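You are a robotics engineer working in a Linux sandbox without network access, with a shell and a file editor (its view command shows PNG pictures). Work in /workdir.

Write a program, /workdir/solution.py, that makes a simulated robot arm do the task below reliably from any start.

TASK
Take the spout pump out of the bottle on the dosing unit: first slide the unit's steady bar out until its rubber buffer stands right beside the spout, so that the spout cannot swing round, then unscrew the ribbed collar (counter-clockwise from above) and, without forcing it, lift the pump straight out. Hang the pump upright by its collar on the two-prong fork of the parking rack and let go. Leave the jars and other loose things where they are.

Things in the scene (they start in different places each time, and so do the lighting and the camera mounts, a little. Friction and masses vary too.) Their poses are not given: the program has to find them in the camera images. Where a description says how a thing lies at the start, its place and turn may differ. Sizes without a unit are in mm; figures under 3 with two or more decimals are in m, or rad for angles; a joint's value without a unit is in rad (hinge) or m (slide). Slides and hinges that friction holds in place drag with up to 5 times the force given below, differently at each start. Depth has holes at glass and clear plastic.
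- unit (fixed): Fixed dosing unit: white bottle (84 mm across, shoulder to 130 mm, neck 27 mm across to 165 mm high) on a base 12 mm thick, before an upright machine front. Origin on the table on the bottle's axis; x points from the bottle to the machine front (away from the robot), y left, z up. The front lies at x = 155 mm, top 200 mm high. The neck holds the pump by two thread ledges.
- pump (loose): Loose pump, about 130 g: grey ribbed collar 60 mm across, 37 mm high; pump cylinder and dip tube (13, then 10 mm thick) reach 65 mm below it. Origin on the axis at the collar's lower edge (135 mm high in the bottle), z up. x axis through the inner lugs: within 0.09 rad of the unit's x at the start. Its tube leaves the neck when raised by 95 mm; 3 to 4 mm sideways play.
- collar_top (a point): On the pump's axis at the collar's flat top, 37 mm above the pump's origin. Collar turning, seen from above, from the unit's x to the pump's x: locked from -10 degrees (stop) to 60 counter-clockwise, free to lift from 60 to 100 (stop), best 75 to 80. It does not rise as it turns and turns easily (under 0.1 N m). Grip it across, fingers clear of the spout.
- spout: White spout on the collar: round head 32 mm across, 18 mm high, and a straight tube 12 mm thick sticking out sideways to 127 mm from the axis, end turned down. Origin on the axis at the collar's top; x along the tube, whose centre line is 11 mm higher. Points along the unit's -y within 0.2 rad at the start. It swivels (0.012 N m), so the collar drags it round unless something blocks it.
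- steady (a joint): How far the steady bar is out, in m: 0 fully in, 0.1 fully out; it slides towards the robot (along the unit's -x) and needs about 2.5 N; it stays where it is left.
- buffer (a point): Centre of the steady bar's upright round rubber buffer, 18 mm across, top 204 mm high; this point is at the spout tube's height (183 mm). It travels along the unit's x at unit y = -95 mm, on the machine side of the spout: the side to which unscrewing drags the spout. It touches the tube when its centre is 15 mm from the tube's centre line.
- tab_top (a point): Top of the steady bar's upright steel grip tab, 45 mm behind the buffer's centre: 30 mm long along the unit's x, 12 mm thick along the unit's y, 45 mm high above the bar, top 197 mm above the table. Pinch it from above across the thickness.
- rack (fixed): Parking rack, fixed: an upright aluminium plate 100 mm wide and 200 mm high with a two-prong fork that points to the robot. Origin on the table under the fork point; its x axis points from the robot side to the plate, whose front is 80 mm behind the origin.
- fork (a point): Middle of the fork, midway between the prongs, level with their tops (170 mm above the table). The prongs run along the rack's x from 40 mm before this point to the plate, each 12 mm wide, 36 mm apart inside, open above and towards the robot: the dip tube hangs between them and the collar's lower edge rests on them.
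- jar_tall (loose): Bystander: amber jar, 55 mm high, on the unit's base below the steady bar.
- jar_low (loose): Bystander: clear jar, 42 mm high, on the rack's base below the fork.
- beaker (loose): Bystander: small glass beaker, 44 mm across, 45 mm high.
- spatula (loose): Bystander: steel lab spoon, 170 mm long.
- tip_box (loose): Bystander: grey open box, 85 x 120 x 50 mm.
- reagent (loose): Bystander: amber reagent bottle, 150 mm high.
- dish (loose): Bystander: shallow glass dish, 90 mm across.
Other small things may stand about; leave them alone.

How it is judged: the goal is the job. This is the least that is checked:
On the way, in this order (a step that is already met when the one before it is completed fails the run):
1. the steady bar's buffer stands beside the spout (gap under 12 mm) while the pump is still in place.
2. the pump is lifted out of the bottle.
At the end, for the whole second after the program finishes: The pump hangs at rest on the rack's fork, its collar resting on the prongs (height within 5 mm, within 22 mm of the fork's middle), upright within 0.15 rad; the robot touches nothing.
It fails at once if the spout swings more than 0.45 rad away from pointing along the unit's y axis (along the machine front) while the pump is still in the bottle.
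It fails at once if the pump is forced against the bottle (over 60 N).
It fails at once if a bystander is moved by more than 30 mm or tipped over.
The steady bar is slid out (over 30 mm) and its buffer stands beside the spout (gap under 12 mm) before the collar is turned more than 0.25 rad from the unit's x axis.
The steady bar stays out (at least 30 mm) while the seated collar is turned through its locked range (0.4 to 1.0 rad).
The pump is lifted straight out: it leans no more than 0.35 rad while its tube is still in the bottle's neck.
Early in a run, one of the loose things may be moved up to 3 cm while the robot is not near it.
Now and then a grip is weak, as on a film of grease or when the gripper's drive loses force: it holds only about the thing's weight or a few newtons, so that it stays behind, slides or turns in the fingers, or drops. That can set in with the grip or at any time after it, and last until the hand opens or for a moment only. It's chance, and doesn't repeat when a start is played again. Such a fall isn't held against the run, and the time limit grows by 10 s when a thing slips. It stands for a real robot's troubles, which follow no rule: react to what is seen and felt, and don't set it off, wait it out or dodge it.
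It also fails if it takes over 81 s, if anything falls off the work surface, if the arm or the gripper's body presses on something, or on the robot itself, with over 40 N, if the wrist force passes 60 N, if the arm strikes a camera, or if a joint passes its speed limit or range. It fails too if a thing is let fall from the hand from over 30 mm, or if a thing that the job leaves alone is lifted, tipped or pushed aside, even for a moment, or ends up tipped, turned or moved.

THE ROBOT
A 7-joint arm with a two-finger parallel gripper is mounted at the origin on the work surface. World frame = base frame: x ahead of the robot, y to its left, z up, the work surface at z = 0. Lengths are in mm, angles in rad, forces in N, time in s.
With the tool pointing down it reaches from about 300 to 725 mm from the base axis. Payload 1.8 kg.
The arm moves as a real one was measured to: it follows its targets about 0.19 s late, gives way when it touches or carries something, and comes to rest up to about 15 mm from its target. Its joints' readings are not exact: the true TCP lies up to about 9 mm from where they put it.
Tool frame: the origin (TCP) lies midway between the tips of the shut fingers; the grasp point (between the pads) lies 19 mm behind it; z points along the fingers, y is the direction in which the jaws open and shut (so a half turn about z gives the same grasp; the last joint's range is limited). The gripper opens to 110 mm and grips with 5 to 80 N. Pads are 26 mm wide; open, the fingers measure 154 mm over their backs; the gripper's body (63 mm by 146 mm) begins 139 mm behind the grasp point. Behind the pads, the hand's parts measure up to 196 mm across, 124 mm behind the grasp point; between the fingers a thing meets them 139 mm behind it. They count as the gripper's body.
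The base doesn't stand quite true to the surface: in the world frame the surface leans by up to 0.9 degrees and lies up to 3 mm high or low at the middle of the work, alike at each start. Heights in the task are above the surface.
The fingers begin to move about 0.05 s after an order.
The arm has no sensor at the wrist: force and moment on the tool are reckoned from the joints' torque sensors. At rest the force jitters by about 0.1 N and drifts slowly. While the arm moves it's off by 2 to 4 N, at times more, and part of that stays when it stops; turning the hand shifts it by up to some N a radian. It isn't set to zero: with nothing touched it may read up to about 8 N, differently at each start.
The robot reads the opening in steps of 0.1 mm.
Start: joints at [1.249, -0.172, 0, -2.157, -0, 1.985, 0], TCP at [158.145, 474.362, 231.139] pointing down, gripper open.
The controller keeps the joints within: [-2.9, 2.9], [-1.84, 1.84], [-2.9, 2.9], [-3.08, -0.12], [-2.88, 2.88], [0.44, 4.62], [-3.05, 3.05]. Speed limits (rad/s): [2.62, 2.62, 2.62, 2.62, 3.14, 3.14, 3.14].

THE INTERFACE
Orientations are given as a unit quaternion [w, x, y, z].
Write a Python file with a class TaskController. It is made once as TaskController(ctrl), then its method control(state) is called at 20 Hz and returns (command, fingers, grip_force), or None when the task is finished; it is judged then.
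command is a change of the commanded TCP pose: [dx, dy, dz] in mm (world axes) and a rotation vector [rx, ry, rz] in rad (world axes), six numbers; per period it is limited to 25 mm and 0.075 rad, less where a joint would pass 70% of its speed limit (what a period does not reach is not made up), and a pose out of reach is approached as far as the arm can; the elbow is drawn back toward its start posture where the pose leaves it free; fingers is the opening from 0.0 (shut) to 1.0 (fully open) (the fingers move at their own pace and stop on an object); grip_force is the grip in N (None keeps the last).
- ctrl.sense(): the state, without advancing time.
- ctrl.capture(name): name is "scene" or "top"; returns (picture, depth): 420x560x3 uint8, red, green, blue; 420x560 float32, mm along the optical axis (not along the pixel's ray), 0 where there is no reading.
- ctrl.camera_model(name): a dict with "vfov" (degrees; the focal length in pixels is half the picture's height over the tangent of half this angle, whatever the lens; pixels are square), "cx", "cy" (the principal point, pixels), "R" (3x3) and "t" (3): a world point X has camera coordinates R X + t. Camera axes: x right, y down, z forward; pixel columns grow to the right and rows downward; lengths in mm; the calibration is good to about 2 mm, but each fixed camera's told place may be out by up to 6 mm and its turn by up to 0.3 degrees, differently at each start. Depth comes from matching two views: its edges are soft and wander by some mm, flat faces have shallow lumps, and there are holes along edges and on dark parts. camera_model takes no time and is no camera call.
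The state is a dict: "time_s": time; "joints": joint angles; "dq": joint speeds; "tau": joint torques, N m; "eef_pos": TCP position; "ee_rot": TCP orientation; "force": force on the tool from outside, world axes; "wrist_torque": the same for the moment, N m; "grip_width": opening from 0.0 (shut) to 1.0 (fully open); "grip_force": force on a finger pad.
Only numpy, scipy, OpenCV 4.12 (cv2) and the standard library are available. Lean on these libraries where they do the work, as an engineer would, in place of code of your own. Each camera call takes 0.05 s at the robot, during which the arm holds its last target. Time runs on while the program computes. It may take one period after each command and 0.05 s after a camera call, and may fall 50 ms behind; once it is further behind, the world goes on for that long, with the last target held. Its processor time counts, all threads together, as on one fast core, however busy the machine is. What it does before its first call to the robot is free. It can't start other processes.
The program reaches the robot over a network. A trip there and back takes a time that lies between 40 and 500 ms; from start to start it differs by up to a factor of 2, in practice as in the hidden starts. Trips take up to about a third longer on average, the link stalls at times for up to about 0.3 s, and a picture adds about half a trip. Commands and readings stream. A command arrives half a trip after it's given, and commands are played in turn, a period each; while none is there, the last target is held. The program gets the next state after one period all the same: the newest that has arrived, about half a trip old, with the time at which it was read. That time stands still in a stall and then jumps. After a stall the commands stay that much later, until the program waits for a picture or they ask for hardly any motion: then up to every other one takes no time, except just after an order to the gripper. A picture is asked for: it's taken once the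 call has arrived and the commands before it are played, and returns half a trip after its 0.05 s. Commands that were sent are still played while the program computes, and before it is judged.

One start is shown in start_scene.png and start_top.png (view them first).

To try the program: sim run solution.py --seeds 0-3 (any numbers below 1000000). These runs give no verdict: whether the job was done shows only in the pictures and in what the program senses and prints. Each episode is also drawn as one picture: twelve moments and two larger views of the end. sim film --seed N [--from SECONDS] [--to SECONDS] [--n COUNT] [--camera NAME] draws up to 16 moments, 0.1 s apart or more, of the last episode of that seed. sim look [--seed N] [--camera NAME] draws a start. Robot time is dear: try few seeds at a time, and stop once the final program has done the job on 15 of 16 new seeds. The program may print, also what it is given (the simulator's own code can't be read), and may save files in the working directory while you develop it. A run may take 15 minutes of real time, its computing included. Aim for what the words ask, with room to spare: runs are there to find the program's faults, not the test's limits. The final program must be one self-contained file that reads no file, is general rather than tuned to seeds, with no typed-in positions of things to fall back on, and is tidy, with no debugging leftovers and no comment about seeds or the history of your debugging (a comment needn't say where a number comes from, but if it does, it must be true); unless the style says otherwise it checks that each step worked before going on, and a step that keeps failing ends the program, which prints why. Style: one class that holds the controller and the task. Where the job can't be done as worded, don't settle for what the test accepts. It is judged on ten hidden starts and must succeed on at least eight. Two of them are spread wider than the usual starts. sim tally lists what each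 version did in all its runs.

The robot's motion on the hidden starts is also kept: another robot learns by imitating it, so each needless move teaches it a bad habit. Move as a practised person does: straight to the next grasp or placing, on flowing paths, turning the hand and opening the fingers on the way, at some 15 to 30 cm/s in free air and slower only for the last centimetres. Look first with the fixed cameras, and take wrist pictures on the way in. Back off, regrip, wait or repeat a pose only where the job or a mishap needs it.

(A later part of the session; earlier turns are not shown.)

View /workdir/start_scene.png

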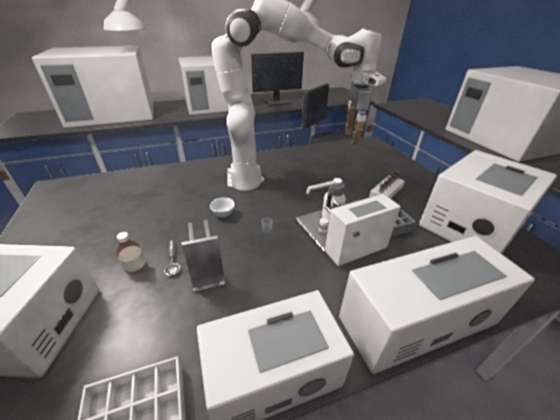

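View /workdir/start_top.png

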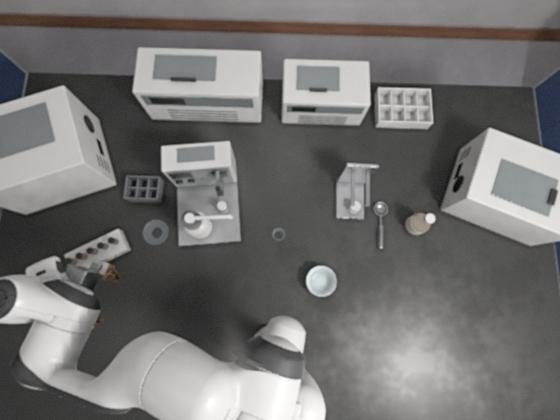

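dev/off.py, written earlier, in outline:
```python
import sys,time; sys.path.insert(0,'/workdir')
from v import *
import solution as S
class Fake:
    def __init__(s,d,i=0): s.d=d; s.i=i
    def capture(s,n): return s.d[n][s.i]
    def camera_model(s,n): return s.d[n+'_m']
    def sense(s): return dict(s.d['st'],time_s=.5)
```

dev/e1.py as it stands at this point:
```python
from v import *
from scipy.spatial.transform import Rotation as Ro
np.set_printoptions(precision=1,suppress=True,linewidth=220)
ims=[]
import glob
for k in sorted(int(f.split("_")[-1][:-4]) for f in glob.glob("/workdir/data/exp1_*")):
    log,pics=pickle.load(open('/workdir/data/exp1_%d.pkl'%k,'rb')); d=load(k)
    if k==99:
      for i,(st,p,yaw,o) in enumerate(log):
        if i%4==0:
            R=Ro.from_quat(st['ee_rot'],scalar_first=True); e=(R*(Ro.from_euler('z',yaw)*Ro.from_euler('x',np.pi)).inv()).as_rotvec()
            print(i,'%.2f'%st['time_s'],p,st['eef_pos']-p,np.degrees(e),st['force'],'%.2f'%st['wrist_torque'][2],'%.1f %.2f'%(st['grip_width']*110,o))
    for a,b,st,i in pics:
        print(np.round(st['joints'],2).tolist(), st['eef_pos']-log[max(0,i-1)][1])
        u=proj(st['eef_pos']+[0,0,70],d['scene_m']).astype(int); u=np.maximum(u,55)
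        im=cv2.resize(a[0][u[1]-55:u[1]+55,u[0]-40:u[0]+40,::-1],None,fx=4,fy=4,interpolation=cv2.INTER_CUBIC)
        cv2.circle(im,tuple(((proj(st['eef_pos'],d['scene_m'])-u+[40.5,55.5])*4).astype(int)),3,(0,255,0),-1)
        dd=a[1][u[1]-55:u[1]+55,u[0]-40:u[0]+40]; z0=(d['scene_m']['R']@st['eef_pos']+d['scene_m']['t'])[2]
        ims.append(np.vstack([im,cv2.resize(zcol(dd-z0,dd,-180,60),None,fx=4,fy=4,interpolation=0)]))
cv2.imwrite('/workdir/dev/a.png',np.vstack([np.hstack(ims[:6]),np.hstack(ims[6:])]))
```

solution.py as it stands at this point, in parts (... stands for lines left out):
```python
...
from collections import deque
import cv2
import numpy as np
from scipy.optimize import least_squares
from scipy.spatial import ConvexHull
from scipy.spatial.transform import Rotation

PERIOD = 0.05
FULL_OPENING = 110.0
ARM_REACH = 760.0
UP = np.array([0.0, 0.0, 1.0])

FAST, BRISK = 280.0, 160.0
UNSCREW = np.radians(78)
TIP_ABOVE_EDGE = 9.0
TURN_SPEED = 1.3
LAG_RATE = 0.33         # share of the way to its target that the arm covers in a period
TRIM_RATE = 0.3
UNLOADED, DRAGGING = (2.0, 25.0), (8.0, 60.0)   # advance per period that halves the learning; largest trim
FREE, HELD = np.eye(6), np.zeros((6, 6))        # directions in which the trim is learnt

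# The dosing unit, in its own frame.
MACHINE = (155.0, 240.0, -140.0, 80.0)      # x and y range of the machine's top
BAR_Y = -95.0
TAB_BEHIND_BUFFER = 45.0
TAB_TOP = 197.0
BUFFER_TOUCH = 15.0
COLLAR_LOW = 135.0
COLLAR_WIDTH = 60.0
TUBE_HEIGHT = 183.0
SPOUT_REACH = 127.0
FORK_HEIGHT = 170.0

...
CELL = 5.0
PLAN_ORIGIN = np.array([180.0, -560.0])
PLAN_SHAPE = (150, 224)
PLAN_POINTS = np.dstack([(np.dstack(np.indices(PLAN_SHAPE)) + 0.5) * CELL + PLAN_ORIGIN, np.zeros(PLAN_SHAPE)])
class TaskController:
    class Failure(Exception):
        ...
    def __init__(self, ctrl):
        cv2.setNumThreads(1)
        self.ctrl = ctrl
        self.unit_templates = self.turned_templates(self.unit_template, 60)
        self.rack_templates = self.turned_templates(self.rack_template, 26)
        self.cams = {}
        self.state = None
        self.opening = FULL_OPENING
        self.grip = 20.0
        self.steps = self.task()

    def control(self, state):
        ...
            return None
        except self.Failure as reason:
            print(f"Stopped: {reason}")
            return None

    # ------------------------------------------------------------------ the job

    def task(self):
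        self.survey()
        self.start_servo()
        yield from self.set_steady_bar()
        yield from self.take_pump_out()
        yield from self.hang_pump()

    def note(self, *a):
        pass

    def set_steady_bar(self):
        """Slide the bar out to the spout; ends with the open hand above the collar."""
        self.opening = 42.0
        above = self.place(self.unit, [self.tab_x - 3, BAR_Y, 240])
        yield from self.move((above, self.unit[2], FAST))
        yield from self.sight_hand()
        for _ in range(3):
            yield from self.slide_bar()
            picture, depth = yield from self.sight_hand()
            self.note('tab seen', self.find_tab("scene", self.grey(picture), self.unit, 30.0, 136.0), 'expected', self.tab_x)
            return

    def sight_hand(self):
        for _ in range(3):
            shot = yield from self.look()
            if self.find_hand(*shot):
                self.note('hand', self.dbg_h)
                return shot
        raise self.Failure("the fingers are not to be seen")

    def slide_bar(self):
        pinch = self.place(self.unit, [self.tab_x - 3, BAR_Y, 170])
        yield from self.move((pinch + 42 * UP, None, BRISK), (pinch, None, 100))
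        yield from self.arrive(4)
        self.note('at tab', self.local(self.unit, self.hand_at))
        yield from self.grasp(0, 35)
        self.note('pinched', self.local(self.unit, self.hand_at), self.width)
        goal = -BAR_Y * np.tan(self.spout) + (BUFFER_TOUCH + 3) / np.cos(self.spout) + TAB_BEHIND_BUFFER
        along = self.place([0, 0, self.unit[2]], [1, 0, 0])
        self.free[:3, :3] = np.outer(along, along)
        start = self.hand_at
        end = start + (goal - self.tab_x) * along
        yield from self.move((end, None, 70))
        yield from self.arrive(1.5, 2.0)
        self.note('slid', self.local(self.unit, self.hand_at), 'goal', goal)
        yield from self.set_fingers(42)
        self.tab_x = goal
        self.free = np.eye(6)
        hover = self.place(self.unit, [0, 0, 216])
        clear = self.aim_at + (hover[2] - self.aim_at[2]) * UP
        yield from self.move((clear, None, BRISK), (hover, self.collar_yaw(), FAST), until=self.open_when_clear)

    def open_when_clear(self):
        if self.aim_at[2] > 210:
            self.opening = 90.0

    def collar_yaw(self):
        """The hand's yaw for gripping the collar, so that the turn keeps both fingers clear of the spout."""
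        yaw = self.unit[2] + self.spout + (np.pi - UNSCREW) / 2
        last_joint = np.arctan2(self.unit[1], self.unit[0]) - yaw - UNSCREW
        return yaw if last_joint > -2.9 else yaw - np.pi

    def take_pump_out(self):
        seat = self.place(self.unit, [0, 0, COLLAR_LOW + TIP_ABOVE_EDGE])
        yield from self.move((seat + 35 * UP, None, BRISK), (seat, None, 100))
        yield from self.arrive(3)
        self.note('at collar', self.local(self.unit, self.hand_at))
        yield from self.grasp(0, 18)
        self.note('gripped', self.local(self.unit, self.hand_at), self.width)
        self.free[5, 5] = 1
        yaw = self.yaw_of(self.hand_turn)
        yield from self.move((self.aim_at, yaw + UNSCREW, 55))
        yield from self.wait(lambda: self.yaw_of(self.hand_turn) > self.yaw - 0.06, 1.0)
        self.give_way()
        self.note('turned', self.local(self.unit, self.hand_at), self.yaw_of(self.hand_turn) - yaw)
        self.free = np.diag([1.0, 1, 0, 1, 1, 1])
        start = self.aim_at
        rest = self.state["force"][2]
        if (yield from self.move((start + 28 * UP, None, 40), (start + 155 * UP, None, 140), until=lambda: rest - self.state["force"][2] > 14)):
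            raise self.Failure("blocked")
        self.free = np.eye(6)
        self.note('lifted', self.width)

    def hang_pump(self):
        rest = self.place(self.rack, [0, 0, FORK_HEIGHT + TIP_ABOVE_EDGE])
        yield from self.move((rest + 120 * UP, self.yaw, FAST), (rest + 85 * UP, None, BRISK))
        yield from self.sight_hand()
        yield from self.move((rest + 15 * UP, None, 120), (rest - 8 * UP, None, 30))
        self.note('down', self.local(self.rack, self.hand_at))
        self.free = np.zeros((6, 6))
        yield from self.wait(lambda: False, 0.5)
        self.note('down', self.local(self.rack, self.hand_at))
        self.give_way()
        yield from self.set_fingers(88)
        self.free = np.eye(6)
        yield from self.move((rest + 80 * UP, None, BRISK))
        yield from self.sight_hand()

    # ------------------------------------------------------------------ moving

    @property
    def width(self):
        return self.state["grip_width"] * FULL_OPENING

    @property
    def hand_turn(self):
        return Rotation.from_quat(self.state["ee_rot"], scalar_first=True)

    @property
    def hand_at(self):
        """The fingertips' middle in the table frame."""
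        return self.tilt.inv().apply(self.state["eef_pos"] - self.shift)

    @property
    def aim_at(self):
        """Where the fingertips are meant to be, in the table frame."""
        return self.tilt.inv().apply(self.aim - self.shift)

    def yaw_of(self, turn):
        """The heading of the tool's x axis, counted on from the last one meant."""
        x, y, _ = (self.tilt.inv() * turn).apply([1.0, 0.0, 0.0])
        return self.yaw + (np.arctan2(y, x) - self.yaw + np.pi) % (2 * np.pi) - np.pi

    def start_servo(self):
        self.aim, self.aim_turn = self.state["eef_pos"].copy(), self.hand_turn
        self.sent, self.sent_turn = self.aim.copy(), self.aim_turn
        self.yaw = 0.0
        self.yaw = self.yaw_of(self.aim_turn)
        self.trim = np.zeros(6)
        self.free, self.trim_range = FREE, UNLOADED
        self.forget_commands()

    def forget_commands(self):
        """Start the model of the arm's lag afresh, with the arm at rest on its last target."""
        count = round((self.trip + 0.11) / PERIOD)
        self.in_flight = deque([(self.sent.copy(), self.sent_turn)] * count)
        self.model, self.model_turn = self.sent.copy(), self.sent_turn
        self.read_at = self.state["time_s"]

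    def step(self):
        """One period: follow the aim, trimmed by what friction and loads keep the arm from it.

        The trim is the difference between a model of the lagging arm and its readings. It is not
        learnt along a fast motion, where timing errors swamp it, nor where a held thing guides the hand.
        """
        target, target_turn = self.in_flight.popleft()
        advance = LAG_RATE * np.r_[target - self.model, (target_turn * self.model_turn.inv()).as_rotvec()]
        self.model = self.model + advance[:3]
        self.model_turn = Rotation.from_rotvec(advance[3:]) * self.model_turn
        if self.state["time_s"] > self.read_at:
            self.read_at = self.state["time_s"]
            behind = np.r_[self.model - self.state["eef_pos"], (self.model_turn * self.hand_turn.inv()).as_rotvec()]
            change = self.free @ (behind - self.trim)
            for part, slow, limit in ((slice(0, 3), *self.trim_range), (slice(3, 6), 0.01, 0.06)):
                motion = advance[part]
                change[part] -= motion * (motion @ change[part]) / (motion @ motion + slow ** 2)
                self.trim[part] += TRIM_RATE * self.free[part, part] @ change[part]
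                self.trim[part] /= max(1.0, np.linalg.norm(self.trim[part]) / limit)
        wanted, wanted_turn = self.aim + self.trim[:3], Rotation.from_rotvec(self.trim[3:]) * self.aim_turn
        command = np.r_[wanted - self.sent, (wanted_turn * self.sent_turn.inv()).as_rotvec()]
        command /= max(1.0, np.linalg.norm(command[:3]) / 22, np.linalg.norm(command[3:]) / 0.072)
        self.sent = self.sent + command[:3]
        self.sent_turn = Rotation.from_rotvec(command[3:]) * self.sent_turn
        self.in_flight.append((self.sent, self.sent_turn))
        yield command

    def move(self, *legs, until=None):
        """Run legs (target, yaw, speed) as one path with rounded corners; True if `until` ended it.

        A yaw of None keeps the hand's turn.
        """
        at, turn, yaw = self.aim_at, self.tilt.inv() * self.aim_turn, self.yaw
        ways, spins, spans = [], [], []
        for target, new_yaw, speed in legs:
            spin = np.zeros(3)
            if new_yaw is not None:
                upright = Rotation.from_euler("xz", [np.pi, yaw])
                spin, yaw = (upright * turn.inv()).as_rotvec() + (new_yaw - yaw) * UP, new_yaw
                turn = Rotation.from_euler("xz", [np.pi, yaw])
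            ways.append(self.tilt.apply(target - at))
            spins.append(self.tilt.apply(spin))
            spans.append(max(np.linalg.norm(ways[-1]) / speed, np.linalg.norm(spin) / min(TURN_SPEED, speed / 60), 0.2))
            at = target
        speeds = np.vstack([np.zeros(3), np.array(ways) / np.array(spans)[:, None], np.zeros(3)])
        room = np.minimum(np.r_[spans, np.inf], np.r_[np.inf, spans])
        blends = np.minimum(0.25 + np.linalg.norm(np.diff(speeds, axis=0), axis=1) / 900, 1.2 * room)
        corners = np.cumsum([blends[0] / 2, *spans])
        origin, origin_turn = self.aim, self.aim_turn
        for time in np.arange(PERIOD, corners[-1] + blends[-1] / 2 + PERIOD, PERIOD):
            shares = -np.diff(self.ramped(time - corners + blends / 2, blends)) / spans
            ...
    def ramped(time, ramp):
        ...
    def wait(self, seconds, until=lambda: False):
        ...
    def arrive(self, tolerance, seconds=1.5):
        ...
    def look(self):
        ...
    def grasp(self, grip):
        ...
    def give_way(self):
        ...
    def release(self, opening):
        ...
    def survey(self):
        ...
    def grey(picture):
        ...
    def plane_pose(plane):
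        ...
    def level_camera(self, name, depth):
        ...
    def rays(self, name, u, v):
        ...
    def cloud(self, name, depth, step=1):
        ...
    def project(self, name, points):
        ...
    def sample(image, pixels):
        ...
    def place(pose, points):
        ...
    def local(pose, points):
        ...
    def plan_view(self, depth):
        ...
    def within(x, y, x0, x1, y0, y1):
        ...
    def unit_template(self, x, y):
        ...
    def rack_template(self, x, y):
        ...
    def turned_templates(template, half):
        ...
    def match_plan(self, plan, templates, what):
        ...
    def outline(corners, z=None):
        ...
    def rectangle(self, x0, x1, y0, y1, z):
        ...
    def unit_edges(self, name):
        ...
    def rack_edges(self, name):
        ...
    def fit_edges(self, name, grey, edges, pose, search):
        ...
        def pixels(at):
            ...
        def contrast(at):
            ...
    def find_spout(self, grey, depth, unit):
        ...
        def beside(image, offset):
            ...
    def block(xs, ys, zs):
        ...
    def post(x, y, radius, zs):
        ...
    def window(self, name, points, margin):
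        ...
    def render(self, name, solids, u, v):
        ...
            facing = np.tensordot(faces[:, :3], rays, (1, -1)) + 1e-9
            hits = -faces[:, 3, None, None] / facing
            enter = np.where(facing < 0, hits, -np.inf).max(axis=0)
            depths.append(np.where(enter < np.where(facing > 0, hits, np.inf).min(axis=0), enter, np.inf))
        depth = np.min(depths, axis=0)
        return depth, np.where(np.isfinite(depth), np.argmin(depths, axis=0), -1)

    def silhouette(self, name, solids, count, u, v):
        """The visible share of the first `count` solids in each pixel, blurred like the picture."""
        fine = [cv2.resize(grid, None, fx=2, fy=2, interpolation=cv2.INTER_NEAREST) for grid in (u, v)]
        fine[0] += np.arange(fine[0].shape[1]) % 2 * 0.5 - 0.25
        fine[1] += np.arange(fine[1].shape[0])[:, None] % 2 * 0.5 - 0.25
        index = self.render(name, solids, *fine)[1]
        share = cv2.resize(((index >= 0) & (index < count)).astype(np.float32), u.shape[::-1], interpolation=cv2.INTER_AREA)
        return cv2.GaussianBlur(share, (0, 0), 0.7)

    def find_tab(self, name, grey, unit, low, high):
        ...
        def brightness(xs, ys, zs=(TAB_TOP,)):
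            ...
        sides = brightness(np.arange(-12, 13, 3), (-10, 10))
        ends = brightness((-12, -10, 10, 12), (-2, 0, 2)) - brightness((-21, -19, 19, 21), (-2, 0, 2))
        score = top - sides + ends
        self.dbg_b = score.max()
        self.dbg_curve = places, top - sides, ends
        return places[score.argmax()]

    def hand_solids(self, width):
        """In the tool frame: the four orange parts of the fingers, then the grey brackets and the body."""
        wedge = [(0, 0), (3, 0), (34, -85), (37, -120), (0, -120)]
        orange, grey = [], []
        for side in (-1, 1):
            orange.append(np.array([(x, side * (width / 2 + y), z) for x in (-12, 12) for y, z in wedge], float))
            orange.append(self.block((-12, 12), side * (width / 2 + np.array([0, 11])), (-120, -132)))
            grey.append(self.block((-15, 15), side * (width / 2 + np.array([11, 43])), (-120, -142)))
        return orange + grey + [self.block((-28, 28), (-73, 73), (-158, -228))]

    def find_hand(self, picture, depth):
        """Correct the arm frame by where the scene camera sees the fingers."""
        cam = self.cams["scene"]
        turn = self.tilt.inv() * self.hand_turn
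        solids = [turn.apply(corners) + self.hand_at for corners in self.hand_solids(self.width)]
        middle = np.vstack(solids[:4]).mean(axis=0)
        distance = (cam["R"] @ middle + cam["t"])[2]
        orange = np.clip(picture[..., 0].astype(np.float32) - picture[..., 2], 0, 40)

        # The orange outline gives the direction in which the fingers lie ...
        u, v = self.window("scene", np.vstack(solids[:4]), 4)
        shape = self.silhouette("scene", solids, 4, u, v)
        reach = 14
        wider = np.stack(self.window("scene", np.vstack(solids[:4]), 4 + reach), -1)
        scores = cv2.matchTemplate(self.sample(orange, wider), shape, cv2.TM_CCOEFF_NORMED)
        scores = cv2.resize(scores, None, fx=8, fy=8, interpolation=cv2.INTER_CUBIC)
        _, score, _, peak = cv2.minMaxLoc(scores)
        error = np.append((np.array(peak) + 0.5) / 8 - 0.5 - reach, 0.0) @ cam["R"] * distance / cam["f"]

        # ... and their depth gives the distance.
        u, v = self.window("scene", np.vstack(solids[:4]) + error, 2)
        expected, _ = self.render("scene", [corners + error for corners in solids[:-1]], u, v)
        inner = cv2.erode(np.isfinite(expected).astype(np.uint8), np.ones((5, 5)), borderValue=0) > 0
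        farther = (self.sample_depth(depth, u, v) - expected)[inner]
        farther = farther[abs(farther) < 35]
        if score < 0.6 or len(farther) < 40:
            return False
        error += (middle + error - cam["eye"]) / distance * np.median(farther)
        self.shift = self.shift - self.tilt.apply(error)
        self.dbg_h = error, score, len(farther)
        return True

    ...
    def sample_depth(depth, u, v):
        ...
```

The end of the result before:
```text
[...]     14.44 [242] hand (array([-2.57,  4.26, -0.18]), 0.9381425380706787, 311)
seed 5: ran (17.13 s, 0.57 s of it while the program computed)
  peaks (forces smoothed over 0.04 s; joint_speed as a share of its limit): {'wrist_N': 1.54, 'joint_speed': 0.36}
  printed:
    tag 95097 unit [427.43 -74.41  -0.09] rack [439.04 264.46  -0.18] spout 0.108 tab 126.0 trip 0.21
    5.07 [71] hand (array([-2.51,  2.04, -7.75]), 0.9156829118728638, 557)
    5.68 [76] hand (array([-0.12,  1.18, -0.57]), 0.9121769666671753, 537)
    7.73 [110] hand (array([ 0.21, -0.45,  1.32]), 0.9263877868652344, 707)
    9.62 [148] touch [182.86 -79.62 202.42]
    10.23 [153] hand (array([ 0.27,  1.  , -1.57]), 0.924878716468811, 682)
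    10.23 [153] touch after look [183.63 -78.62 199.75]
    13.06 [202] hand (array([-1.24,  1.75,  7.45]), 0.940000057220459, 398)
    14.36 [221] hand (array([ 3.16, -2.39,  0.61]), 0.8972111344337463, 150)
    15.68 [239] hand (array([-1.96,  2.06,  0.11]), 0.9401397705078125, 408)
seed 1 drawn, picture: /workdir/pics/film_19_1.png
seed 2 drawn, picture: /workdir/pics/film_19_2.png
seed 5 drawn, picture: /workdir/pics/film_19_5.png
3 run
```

```bash
cd /workdir; cat > dev/h1.py <<'E'
from off import *
from scipy.spatial.transform import Rotation as Ro
def loadrun(tag):
    r=pickle.load(open('/workdir/data/run_%s.pkl'%tag,'rb'))
    d={'top_m':r['models']['top'],'scene_m':r['models']['scene'],'top':[r['pics'][0]['shot']],'scene':[r['pics'][1]['shot']],'st':r['log'][0]['st']}
    return r,make(d)
if __name__=='__main__':
  rows=[]
  for tag in ('91547','95097'):
    r,c=loadrun(tag); ims=[]; P=r['pics']
    c.state=P[3]['st']; c.find_hand(*P[3]['shot']); s0=c.shift.copy()
    for p in (P[3],P[6],P[7],P[8]):
        c.state=p['st']; c.shift=s0
        sol=[(c.tilt.inv()*c.hand_turn).apply(x)+c.hand_at for x in c.hand_solids(c.width)]
        q=c.project('scene',c.hand_at+[0,0,75]).astype(int); v,u=np.mgrid[q[1]-38:q[1]+38:1/6,q[0]-36:q[0]+36:1/6]
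        pic=p['shot'][0]; im=c.sample(pic,np.stack([u,v],-1))[...,::-1].copy()
        org=np.clip((im[...,2].astype(float)-im[...,0])*4+40,0,255).astype(np.uint8); org=cv2.cvtColor(org,cv2.COLOR_GRAY2BGR)
        idx=c.render('scene',sol,u,v)[1]; e=cv2.morphologyEx((idx+1).astype(np.uint8),cv2.MORPH_GRADIENT,np.ones((2,2)))>0
        im=np.clip(im*1.5,0,255).astype(np.uint8); im[e&((np.indices(e.shape).sum(0))%3==0)]=(0,255,0); org[e]=(0,200,0); ims.append(np.vstack([im,org]))
    rows.append(np.hstack(ims))
  cv2.imwrite('/workdir/dev/a.png',np.vstack(rows))
E
python3 dev/h1.py
```

View /workdir/dev/a.png

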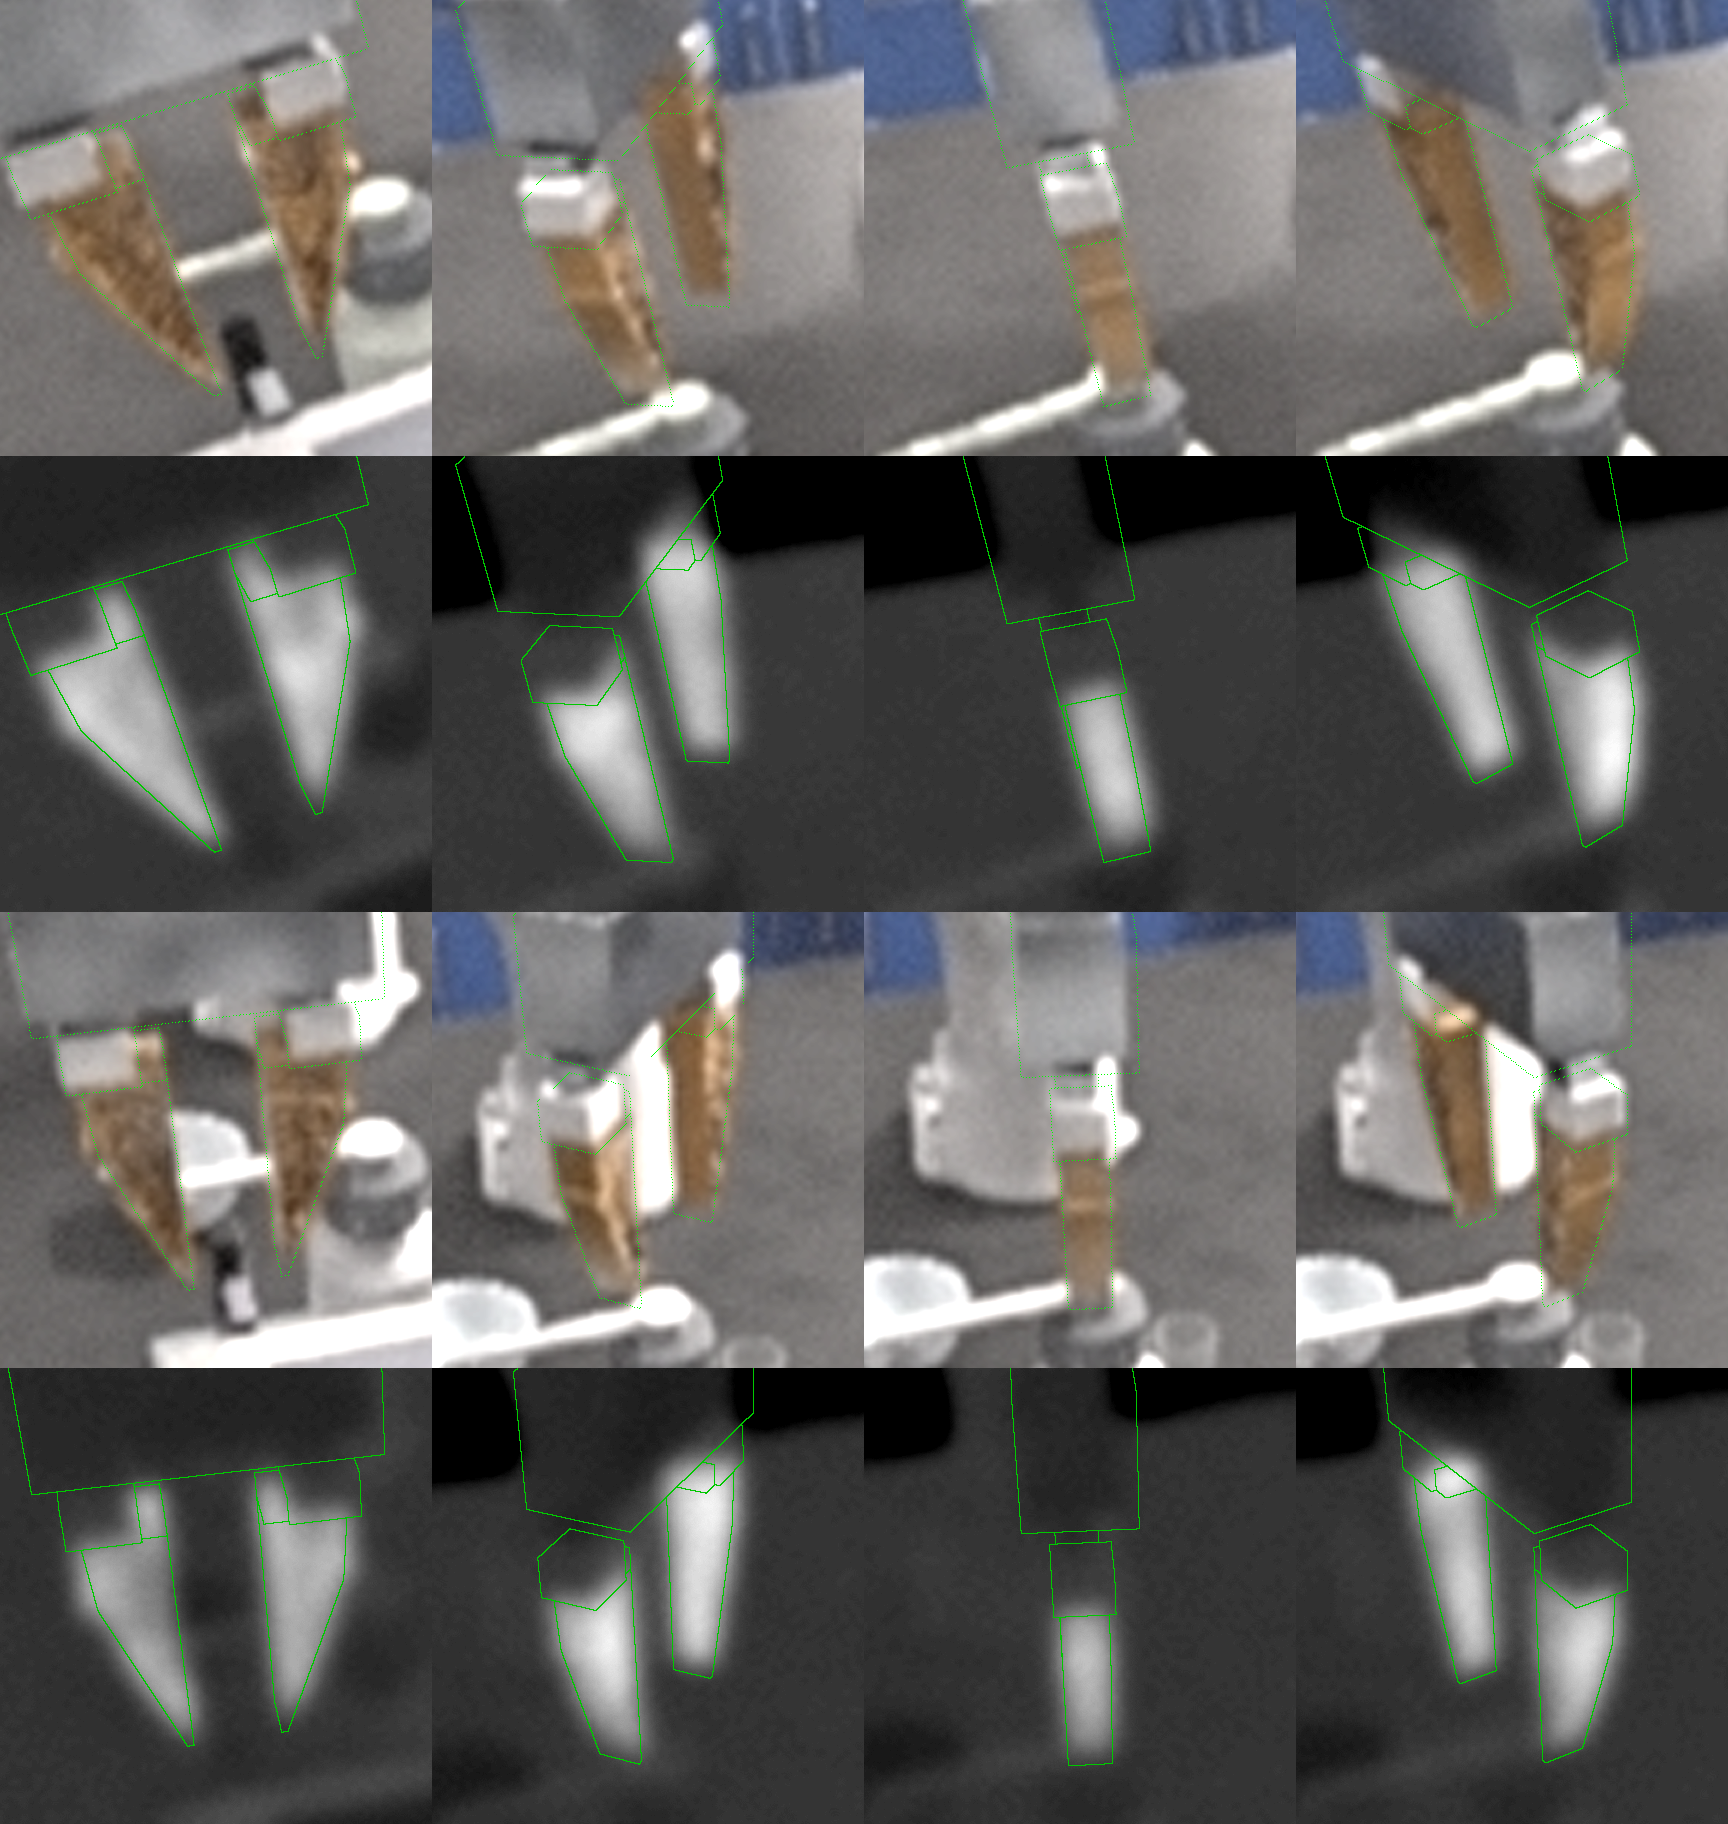

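```bash
cd /workdir; sed -i 's/def silhouette(self, name, solids, count, u, v):/def silhouette(self, name, solids, count, u, v):/; s/cv2.GaussianBlur(share, (0, 0), 0.7)/cv2.GaussianBlur(share, (0, 0), COLOUR_BLUR)/; s/^ARM_REACH = 760.0/ARM_REACH = 760.0\nCOLOUR_BLUR = 1.5       # pixels/' solution.py
cat > dev/h2.py <<'E'
from h1 import *
from scipy.optimize import least_squares
G=[]
for tag in ('91547','16855','95097'):
    r,c=loadrun(tag); P=r['pics']; G.append((c,P[3]['shift'],[(p['shot'],p['st']) for p in P[3:]],2))
for k in (0,3):
    log,pics=pickle.load(open('/workdir/data/exp1_%d.pkl'%k,'rb')); c=make(load(k)); c.state=pics[1][2]; c.find_hand(*pics[1][0]); G.append((c,c.shift.copy(),[(p[0],p[2]) for p in pics[1:5]],None))
def solids(x):
    t0,t1,z1,t2,z2,hx,bx,zb,Bx=x
    def f(self,width):
        wedge=[(0,0),(t0,0),(t1,-z1),(t2,-z2),(0,-z2)]; o,g=[],[]
        for side in (-1,1):
            o.append(np.array([(x,side*(width/2+y),z) for x in (-hx,hx) for y,z in wedge],float))
            o.append(self.block((-hx,hx),side*(width/2+np.array([0,11])),(-z2,-z2-16)))
            g.append(self.block((-bx,bx),side*(width/2+np.array([11,43])),(-z2,-z2-22)))
        return o+g+[self.block((-Bx,Bx),(-73,73),(-zb,-228))]
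    return f
def ev(x,show=False):
    S.TaskController.hand_solids=solids(x); res=[]; sc=[]
    for c,s0,L,t in G:
        E=[]
        for j,(shot,st) in enumerate(L):
            c.state=st; c.shift=s0; c.find_hand(*shot); E.append(c.dbg_h[0]); sc.append(c.dbg_h[1])
            if j==t: z=c.hand_at[2]; res.append(2*(z-199.5))
        E=np.array(E); E-=E.mean(0); res+=list(E.ravel())
        if show: print(E.T,z)
    if show: print(np.mean(sc),np.std(res))
    return np.mean(np.square(res))*.004-np.mean(sc)
x=np.array([3,37,88,39,122,13,15,161,28.])
for b in (1.1,1.5,2): S.COLOUR_BLUR=b; print(b,ev(x))
S.COLOUR_BLUR=1.5; best=ev(x,True)
for step in (3,2,1,1):
  for i in range(len(x)):
    for sg in (1,-1):
      while True:
        y=x.copy(); y[i]+=sg*step*(.5 if i in(0,5,6) else 1)
        if y[0]<.4: break
        v=ev(y)
        if v<best-1e-5: best,x=v,y
        else: break
  print(x,best)
ev(x,True)
E
OMP_NUM_THREADS=1 OPENBLAS_NUM_THREADS=1 python3 dev/h2.py
```

```text
1.1 -0.9348917074135369
1.5 -0.9446749550124262
2 -0.9522106262787369
[[-1.04  0.23  0.   -0.09  1.66 -0.76]
 [-0.81 -0.61 -0.53 -0.8   1.29  1.46]
 [-4.04 -2.78 -2.63  4.27  4.8   0.36]] 195.6900015763897
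[[-1.02 -0.84 -0.76  1.7   1.82 -0.89]
 [ 0.42  0.76 -1.53 -0.54 -1.03  1.91]
 [-3.05 -2.19 -1.66  6.55 -0.21  0.55]] 196.38963474667898
[[-0.18  0.05  0.21 -0.66  1.1  -0.52]
 [-0.67 -0.64 -0.37  1.02 -0.3   0.96]
 [-3.54 -2.65 -3.49  2.79  4.02  2.86]] 198.71507273815408
[[-0.11  0.09 -0.01  0.02]
 [-0.7  -0.97  0.63  1.04]
 [-2.63 -2.41  4.21  0.84]] 198.71507273815408
[[-0.69 -0.05  0.95 -0.22]
 [ 0.45  0.23 -1.79  1.11]
 [-2.1   0.93  2.74 -1.57]] 198.71507273815408
0.9636269647341508 2.1683647776398924
[  6.   40.   82.   39.  125.   13.   16.5 158.   28. ] -0.9602136183931472
[  3.   40.   80.   39.  125.   13.   16.5 156.   26. ] -0.9638153529966791
[  2.5  40.   80.   39.  124.   13.   16.5 155.   25. ] -0.9649689052993807
[  2.5  40.   80.   39.  124.   13.   16.5 155.   25. ] -0.9649689052993807
[[-0.57  0.67  0.57 -0.34  0.42 -0.75]
 [-1.1  -0.83 -0.69 -0.46  1.4   1.69]
 [-1.77 -1.39 -0.63  2.5   1.22  0.06]] 199.35708561267907
[[-0.39 -0.24  0.01  1.01  0.38 -0.76]
 [-0.05  0.15 -0.91 -0.71 -0.23  1.75]
 [-3.   -0.36  0.5   5.1  -2.19 -0.06]] 199.21484055718548
[[ 0.54  0.55  0.87 -0.29 -1.24 -0.44]
 [-0.69 -0.71 -0.47  0.82  0.21  0.84]
 [-1.43 -1.14 -1.76  1.93  0.59  1.81]] 201.4462377935503
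[[ 0.15  0.43 -0.35 -0.24]
 [-0.78 -0.76  0.57  0.97]
 [-1.18 -1.    2.76 -0.58]] 201.4462377935503
[[ 0.    0.28 -0.13 -0.15]
 [ 0.42 -0.04 -1.47  1.09]
 [-1.47  1.41  1.67 -1.61]] 201.4462377935503
0.9714228189908541 1.2696744692683701
```

```bash
cd /workdir; python3 - <<'E'
s=open('solution.py').read()
s=s.replace("COLOUR_BLUR = 1.5","COLOUR_BLUR = 1.6")
a=s.index("        wedge = [(0, 0)"); b=s.index("    def find_hand")
s=s[:a]+'''        wedge = [(0, 0), (2.5, 0), (40, -80), (39, -124), (0, -124)]
        orange, grey = [], []
        for side in (-1, 1):
            orange.append(np.array([(x, side * (width / 2 + y), z) for x in (-13, 13) for y, z in wedge], float))
            orange.append(self.block((-13, 13), side * (width / 2 + np.array([0, 11])), (-124, -140)))
            grey.append(self.block((-16.5, 16.5), side * (width / 2 + np.array([11, 43])), (-124, -146)))
        return orange + grey + [self.block((-25, 25), (-73, 73), (-155, -228))]

'''+s[b:]
s=s.replace('''        self.shift = self.shift - self.tilt.apply(error)
''','''        if self.hand_seen:
            error[2] /= 2   # the height is the least certain, and is averaged with earlier sightings
        self.shift, self.hand_seen = self.shift - self.tilt.apply(error), True
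''').replace("        self.cams = {}\n","        self.cams = {}\n        self.hand_seen = False\n")
a=s.index("    def task(self):"); b=s.index("    # ------------------------------------------------------------------ moving")
s=s[:a]+'''    def task(self):
        self.survey()
        self.start_servo()
        yield from self.set_steady_bar()
        for attempt in range(TRIES):
            yield from self.unscrew(feel_for_stop=attempt > 0)
            if (yield from self.lift_and_carry()):
                yield from self.hang_pump()
                return
            _, depth = yield from self.sight_hand()
            if not self.pump_stands_at(depth, self.on_unit(0, 0, COLLAR_LOW)):
                raise self.Failure("the pump has fallen")
        raise self.Failure("the pump does not come out of the bottle")

    def note(self, *a):
        pass

    def on_unit(self, x, y, z):
        return self.place(self.unit, [x, y, z])

    def sight_hand(self):
        """Look, and tie the arm frame to the picture; returns the picture and its depth."""
        for _ in range(TRIES):
            shot = yield from self.look()
            if self.find_hand(*shot):
                self.note('hand', self.dbg_h)
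                return shot
        raise self.Failure("the fingers are not to be seen")

    def set_steady_bar(self):
        """Slide the bar out to the spout; ends with the open hand above the collar."""
        goal = -BAR_Y * np.tan(self.spout) + (BUFFER_TOUCH + BUFFER_GAP) / np.cos(self.spout) + TAB_BEHIND_BUFFER
        self.opening = TAB_OPENING
        yield from self.move((self.on_unit(self.tab_x - 3, BAR_Y, 238), self.unit[2], FAST))
        yield from self.sight_hand()
        for _ in range(TRIES):
            yield from self.slide_bar(goal)
            yield from self.rise_to_collar()
            picture, depth = yield from self.sight_hand()
            seen = self.find_tab("scene", self.grey(picture), self.unit, 30.0, 136.0)
            self.note('tab seen', seen, 'felt', self.tab_x, 'goal', goal)
            return

    def slide_bar(self, goal):
        """Pinch the tab, pull it to x = goal and let go."""
        pinch = self.on_unit(self.tab_x - 3, BAR_Y, TAB_TOP - 27)
        yield from self.move((pinch + 42 * UP, self.unit[2], BRISK), (pinch, None, 100))
        yield from self.arrive(4)
        self.note('at tab', self.local(self.unit, self.hand_at))
        yield from self.grasp(35)
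        self.note('pinched', self.local(self.unit, self.hand_at), self.width)
        if abs(self.width - TAB_THICKNESS) < 4.5:
            along = self.place([0, 0, self.unit[2]], [1, 0, 0])
            start, unloaded = self.hand_at, self.trim.copy()
            end = start + (goal - self.tab_x) * along
            self.free, self.trim_range = np.pad(np.outer(along, along), (0, 3)), DRAGGING
            yield from self.move((end + min(10.0, self.tab_x - goal) * along, None, 70), (end, None, 25))
            yield from self.wait(2.5, lambda: (self.hand_at - end) @ along < 2)
            self.note('slid', self.local(self.unit, self.hand_at), self.trim[:3] - unloaded[:3])

            # The arm is bent by the bar's drag, and would spring away if the fingers opened now.
            self.free, self.trim_range = HELD, UNLOADED
            for self.trim in np.linspace(self.trim, unloaded, 6)[1:]:
                yield from self.step()
            yield from self.wait(0.1)
            self.tab_x += (self.hand_at - start) @ along
            self.give_way()
        yield from self.release(TAB_OPENING)

    def rise_to_collar(self):
        """Go up and over to above the collar, opening the fingers once they are clear."""
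        def open_when_clear():
            if self.aim_at[2] > 215:
                self.opening = COLLAR_OPENING

        yield from self.move((self.aim_at * [1, 1, 0] + 228 * UP, None, BRISK),
                             (self.on_unit(0, 0, 214), self.collar_yaw(), BRISK), until=open_when_clear)

    def collar_yaw(self):
        """The hand's yaw for gripping the collar, so that the turn keeps both fingers clear of the spout."""
        yaw = self.unit[2] + self.spout + (np.pi - UNSCREW) / 2
        return yaw if abs(self.last_joint(self.unit, yaw + UNSCREW)) < 2.88 else yaw - np.pi

    @staticmethod
    def last_joint(place, yaw):
        """About where the last joint stands when the hand points down at a place."""
        return np.arctan2(place[1], place[0]) - yaw

    def unscrew(self, feel_for_stop):
        """Grip the collar and turn it into its free range.

        After a failed try the collar's turn is unknown. It is then turned with a light grip until
        it meets its stop, if it does, and eased back too little to swing the spout far.
        """
        seat = self.on_unit(0, 0, COLLAR_LOW + TIP_ABOVE_EDGE)
        yield from self.move((seat + 35 * UP, self.collar_yaw(), BRISK), (seat, None, 100))
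        yield from self.arrive(3)
        self.note('at collar', self.local(self.unit, self.hand_at))
        yield from self.grasp(8 if feel_for_stop else PUMP_GRIP)
        self.note('gripped', self.local(self.unit, self.hand_at), self.width)
        if not self.holds_collar():
            return
        self.free = np.diag([0.0, 0, 0, 0, 0, 1])
        start, moment = self.yaw_of(self.hand_turn), self.state["wrist_torque"][2]
        if feel_for_stop:
            yield from self.move((self.aim_at, start + UNSCREW + 0.1, 30), until=lambda: moment - self.state["wrist_torque"][2] > 0.35)
            self.note('stop', self.yaw_of(self.hand_turn) - start, self.yaw - start)
            self.free = HELD
            yield from self.wait(self.trip + 0.3)
            self.grip = PUMP_GRIP
            yield from self.move((self.aim_at, self.yaw_of(self.hand_turn) - 0.12, 30))
        else:
            yield from self.move((self.aim_at, start + UNSCREW, 55))
        yield from self.wait(1.0, lambda: abs(self.yaw_of(self.hand_turn) - self.yaw) < 0.15)
        self.give_way()
        self.note('turned', self.local(self.unit, self.hand_at), self.yaw_of(self.hand_turn) - start)

    def holds_collar(self):
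        return abs(self.width - COLLAR_WIDTH) < 7

    def lift_and_carry(self):
        """Lift the pump straight out and bring it above the fork; if not, end above the bottle, open."""
        seat, rest = self.aim_at, self.state["force"][2]
        above_fork = self.place(self.rack, [0, 0, FORK_HEIGHT + TIP_ABOVE_EDGE + 85])

        def trouble():
            raised = self.aim_at[2] - seat[2]
            if raised > 135:
                self.free = FREE
            return not self.holds_collar() or (self.hand_at[2] < seat[2] + 100 and rest - self.state["force"][2] > 12)

        self.free = np.diag([1.0, 1, 0, 1, 1, 1])
        if not (yield from self.move((seat + 26 * UP, None, 40), (seat + 165 * UP, None, BRISK),
                                     (above_fork + 35 * UP, self.rack_yaw(), FAST), (above_fork, None, 110), until=trouble)):
            return True
        self.note('trouble', self.width, rest - self.state["force"][2], self.local(self.unit, self.hand_at))
        if self.width > 20 and np.linalg.norm((self.aim_at - seat)[:2]) < 5:
            yield from self.move((seat, None, 80), until=lambda: self.state["force"][2] - rest > 5)
            yield from self.wait(0.3)
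            self.give_way()
        yield from self.release(COLLAR_OPENING)
        yield from self.move((self.on_unit(0, 0, max(214, self.aim_at[2])), None, BRISK))
        return False

    def rack_yaw(self):
        """The hand's yaw at the rack: the least turn that keeps the spout's end away from tall things."""
        x, y, _ = self.local(self.unit, PLAN_POINTS).transpose(2, 0, 1)
        tall = (self.plan > 0) & ~self.within(x, y, -50, 50, -140, 50)
        tall |= self.within(x, y, *MACHINE) | self.within(x, y, -10, 155, BAR_Y - 10, BAR_Y + 10)
        for turn in sorted(np.arange(-1.6, 1.61, 0.1), key=abs):
            heading = self.unit[2] + self.spout + turn
            end = self.place([*self.rack[:2], heading], [0, -SPOUT_REACH + 6, 0])
            if abs(self.last_joint(self.rack, self.yaw + turn)) < 2.8 and np.linalg.norm(PLAN_POINTS[tall] - end, axis=1).min() > 35:
                self.note('rack turn', turn)
                return self.yaw + turn
        raise self.Failure("there is no room for the spout at the rack")

    def hang_pump(self):
        """Lower the pump until the prongs carry it, let go, and see that it hangs."""
        fork = self.place(self.rack, [0, 0, FORK_HEIGHT])
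        hung = fork + TIP_ABOVE_EDGE * UP
        for _ in range(TRIES):
            yield from self.sight_hand()
            rest = self.state["force"][2]
            touched = yield from self.move((hung + 14 * UP, None, 120), (hung - 18 * UP, None, 30),
                                           until=lambda: self.state["force"][2] - rest > 3.5)
            self.free = HELD
            touched = touched or (yield from self.wait(0.6, lambda: self.state["force"][2] - rest > 3.5))
            self.note('down', touched, self.local(self.rack, self.hand_at), self.width)
            if touched and self.hand_at[2] < hung[2] + 32:
                break
            self.free = FREE
            yield from self.move((hung + 85 * UP, None, BRISK))
        else:
            raise self.Failure("the pump does not come to rest on the fork")
        self.give_way()
        yield from self.wait(0.15)
        yield from self.release(COLLAR_OPENING)
        yield from self.move((hung + 75 * UP, None, BRISK))
        _, depth = yield from self.look()
        if not self.pump_stands_at(depth, fork):
            raise self.Failure("the pump has fallen")
        print("The pump hangs on the fork.")

'''+s[b:]
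s=s.replace('''    def hand_solids(''','''    def pump_stands_at(self, depth, origin):
        """Whether the scene camera sees the collar and the spout's head, upright, at this place."""
        x, y, z = origin
        solids = [self.post(x, y, COLLAR_WIDTH / 2, (z, z + 37)), self.post(x, y, 16, (z + 37, z + 55))]
        u, v = self.window("scene", np.vstack(solids), 1)
        expected, _ = self.render("scene", solids, u, v)
        inner = cv2.erode(np.isfinite(expected).astype(np.uint8), np.ones((5, 5)), borderValue=0) > 0
        self.note('pump match', np.mean(abs(self.sample_depth(depth, u, v) - expected)[inner] < 16), np.median((self.sample_depth(depth, u, v) - expected)[inner]))
        return np.mean(abs(self.sample_depth(depth, u, v) - expected)[inner] < 16) > 0.45

    def hand_solids(''')
s=s.replace("TIP_ABOVE_EDGE = 9.0","TIP_ABOVE_EDGE = 9.0\nTRIES = 4\nBUFFER_GAP = 2.5\nTAB_OPENING, COLLAR_OPENING = 42.0, 90.0\nPUMP_GRIP = 20.0").replace("TAB_TOP = 197.0","TAB_TOP = 197.0\nTAB_THICKNESS = 12.0")
open('solution.py','w').write(s)
E
python3 dev/mk.py; sim run dev/run.py --seeds 1-6 | grep -v drawn
```

```text
seed 1: ran (25.29 s, 0.74 s of it while the program computed)
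  peaks (forces smoothed over 0.04 s; joint_speed as a share of its limit): {'wrist_N': 13.0, 'joint_speed': 0.43}
  printed:
    tag 91547 unit [ 395.3  -273.8     0.18] rack [565.97 308.11  -0.04] spout 0.052 tab 128.5 trip 0.15
    5.32 [81] hand (array([-5.75,  8.96, -8.3 ]), 0.973320722579956, 885)
    6.47 [104] at tab [125.18 -91.26 171.29]
    6.92 [113] pinched [125.81 -97.36 168.82] 10.249
    8.47 [144] slid [ 66.41 -97.49 168.62] [-36.35  -6.56   0.  ]
    11.97 [209] hand (array([0.07, 1.68, 1.02]), 0.9658167362213135, 566)
    11.97 [209] tab seen 61.5 felt 64.647 goal 67.468
    13.26 [235] at collar [ -2.3   -0.29 142.23]
    13.66 [243] gripped [ -1.33  -1.3  142.59] 57.459
    15.47 [279] turned [ -1.6   -1.59 142.55] 1.241
    15.47 [279] rack turn 0.0
    20.33 [371] hand (array([-3.67, -2.74,  0.38]), 0.9433341026306152, 506)
    22.08 [406] down True [ -2.4   -1.62 178.88] 57.148
    23.83 [436] pump match 0.964 1.0267334
    The pump hangs on the fork.
seed 2: ran (21.3 s, 0.62 s of it while the program computed)
  peaks (forces smoothed over 0.04 s; joint_speed as a share of its limit): {'wrist_N': 8.44, 'joint_speed': 0.29}
  printed:
    tag 16855 unit [352.6  232.72  -0.16] rack [579.98 -69.77  -0.17] spout 0.032 tab 127.5 trip 0.16
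    3.67 [50] hand (array([-4.82,  4.7 , -5.84]), 0.9731861352920532, 473)
    4.72 [71] at tab [124.89 -93.95 172.41]
    5.12 [79] pinched [124.27 -96.69 168.26] 9.939
    6.62 [109] slid [ 63.68 -96.29 168.19] [-22.28   3.65   0.  ]
    9.18 [156] hand (array([1.25, 1.14, 3.  ]), 0.9790884852409363, 276)
    9.18 [156] tab seen 59.0 felt 63.332 goal 65.55
    10.43 [181] at collar [ -1.45  -0.09 141.79]
    10.83 [189] gripped [ -0.06   0.19 142.09] 57.459
    12.63 [225] turned [ -0.45   0.93 142.21] 1.24
    12.63 [225] rack turn 0.0
    16.64 [301] hand (array([3.09, 3.49, 1.17]), 0.9401721954345703, 774)
    18.09 [330] down True [ -5.44   0.78 180.37] 57.562
    19.94 [360] pump match 1.0 3.5211487
    The pump hangs on the fork.
seed 3: ran (22.92 s, 0.8 s of it while the program computed)
  peaks (forces smoothed over 0.04 s; joint_speed as a share of its limit): {'wrist_N': 6.43, 'joint_speed': 0.36}
  printed:
    tag 76335 unit [ 434.65 -147.24    0.03] rack [381.32 232.2   -0.13] spout 0.052 tab 127.5 trip 0.16
    4.96 [75] hand (array([-2.45,  3.47, -6.92]), 0.9673635363578796, 742)
    6.07 [97] at tab [123.26 -92.56 172.11]
    6.47 [105] pinched [125.47 -95.83 168.73] 10.146
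    7.97 [135] slid [ 66.57 -95.69 168.4 ] [-23.42  -0.78   0.  ]
    10.56 [182] hand (array([2.38, 2.44, 3.64]), 0.9594830870628357, 464)
    10.56 [182] tab seen 61.5 felt 63.724 goal 67.468
    11.67 [204] at collar [ -2.46   0.85 144.57]
    12.06 [212] gripped [ -1.15  -1.46 142.98] 57.459
    13.87 [248] turned [  0.94  -2.55 143.09] 1.229
    13.87 [248] rack turn 0.0
    17.90 [324] hand (array([-4.87, -5.26, -2.98]), 0.9149466753005981, 377)
    19.65 [359] down True [  0.27   0.54 175.86] 57.459
    21.41 [390] pump match 1.0 2.8579102
    The pump hangs on the fork.
seed 4: ran (23.45 s, 0.66 s of it while the program computed)
  peaks (forces smoothed over 0.04 s; joint_speed as a share of its limit): {'wrist_N': 9.69, 'joint_speed': 0.32}
  printed:
    tag 43825 unit [397.7  289.48  -0.17] rack [ 557.75 -231.96   -0.13] spout 0.040 tab 124.5 trip 0.22
    3.93 [49] hand (array([-8.88, -0.9 , -6.29]), 0.9443442225456238, 528)
    5.22 [75] at tab [124.01 -94.26 171.8 ]
    5.88 [88] pinched [124.78 -97.05 162.63] 10.042
    7.53 [121] slid [ 65.75 -96.36 162.12] [-33.     5.64   0.  ]
    10.40 [169] hand (array([0.08, 0.97, 2.76]), 0.9554592370986938, 273)
    10.40 [169] tab seen 46.0 felt 51.229 goal 66.316
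    11.54 [192] at collar [ -0.86  -0.08 146.46]
    12.05 [202] gripped [  0.92   0.94 145.18] 57.769
    13.88 [239] turned [  0.91   1.13 145.5 ] 1.211
    13.88 [239] rack turn 0.0
    18.61 [327] hand (array([5.7 , 5.82, 1.56]), 0.8969760537147522, 818)
    20.26 [360] down True [  0.14   3.93 183.93] 57.769
    22.07 [390] pump match 0.942 -0.005584717
    The pump hangs on the fork.
seed 5: ran (24.26 s, 0.42 s of it while the program computed)
  peaks (forces smoothed over 0.04 s; joint_speed as a share of its limit): {'wrist_N': 6.0, 'joint_speed': 0.33}
  printed:
    tag 95097 unit [427.3  -74.08  -0.09] rack [438.9  264.68  -0.18] spout 0.108 tab 126.0 trip 0.18
    4.94 [71] hand (array([-4.06,  2.17, -6.72]), 0.9736708998680115, 692)
    6.21 [96] at tab [119.41 -94.49 170.08]
    6.71 [106] pinched [124.63 -97.55 167.92] 10.146
    8.16 [135] slid [ 73.34 -97.47 167.5 ] [-23.79   2.11   0.  ]
    10.91 [183] hand (array([0.84, 3.5 , 2.51]), 0.9817663431167603, 445)
    10.91 [183] tab seen 92.5 felt 64.762 goal 72.903
    12.82 [221] at collar [ -1.02  -1.33 141.7 ]
    13.30 [231] gripped [  0.66  -1.22 143.11] 57.769
    15.17 [268] turned [  1.41  -2.05 143.19] 1.217
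    15.17 [268] rack turn 0.0
    19.24 [341] hand (array([-3.67, -2.77, -1.39]), 0.9387993812561035, 414)
    20.95 [375] down True [ -0.7   -1.55 177.45] 57.769
    22.86 [406] pump match 0.984 1.3977051
    The pump hangs on the fork.
seed 6: ran (23.29 s, 0.33 s of it while the program computed)
  peaks (forces smoothed over 0.04 s; joint_speed as a share of its limit): {'wrist_N': 8.98, 'joint_speed': 0.33}
  printed:
    tag 54728 unit [533.   251.16  -0.05] rack [ 433.72 -223.76   -0.06] spout 0.024 tab 126.0 trip 0.12
    4.14 [58] hand (array([-6.15, -0.38, -2.83]), 0.9442917108535767, 811)
    5.19 [79] at tab [124.39 -93.81 172.36]
    5.64 [88] pinched [122.7  -97.87 165.07] 10.146
    7.13 [118] slid [ 60.69 -96.71 164.7 ] [-28.19   1.36   0.  ]
    9.78 [165] hand (array([ 0.13,  2.  , -0.99]), 0.9611635208129883, 157)
    9.78 [165] tab seen 51.5 felt 55.191 goal 64.785
    11.38 [197] at collar [ -2.34  -1.08 142.74]
    11.82 [206] gripped [ -0.3   -0.57 144.62] 57.769
    13.77 [245] turned [  0.03  -1.1  144.69] 1.255
    13.77 [245] rack turn 0.0
    18.33 [328] hand (array([ 4.57,  3.94, -0.34]), 0.9014825820922852, 726)
    19.93 [360] down True [ -0.34   0.5  178.36] 57.769
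    21.88 [391] pump match 0.974 -1.3800659
    The pump hangs on the fork.
6 run
```

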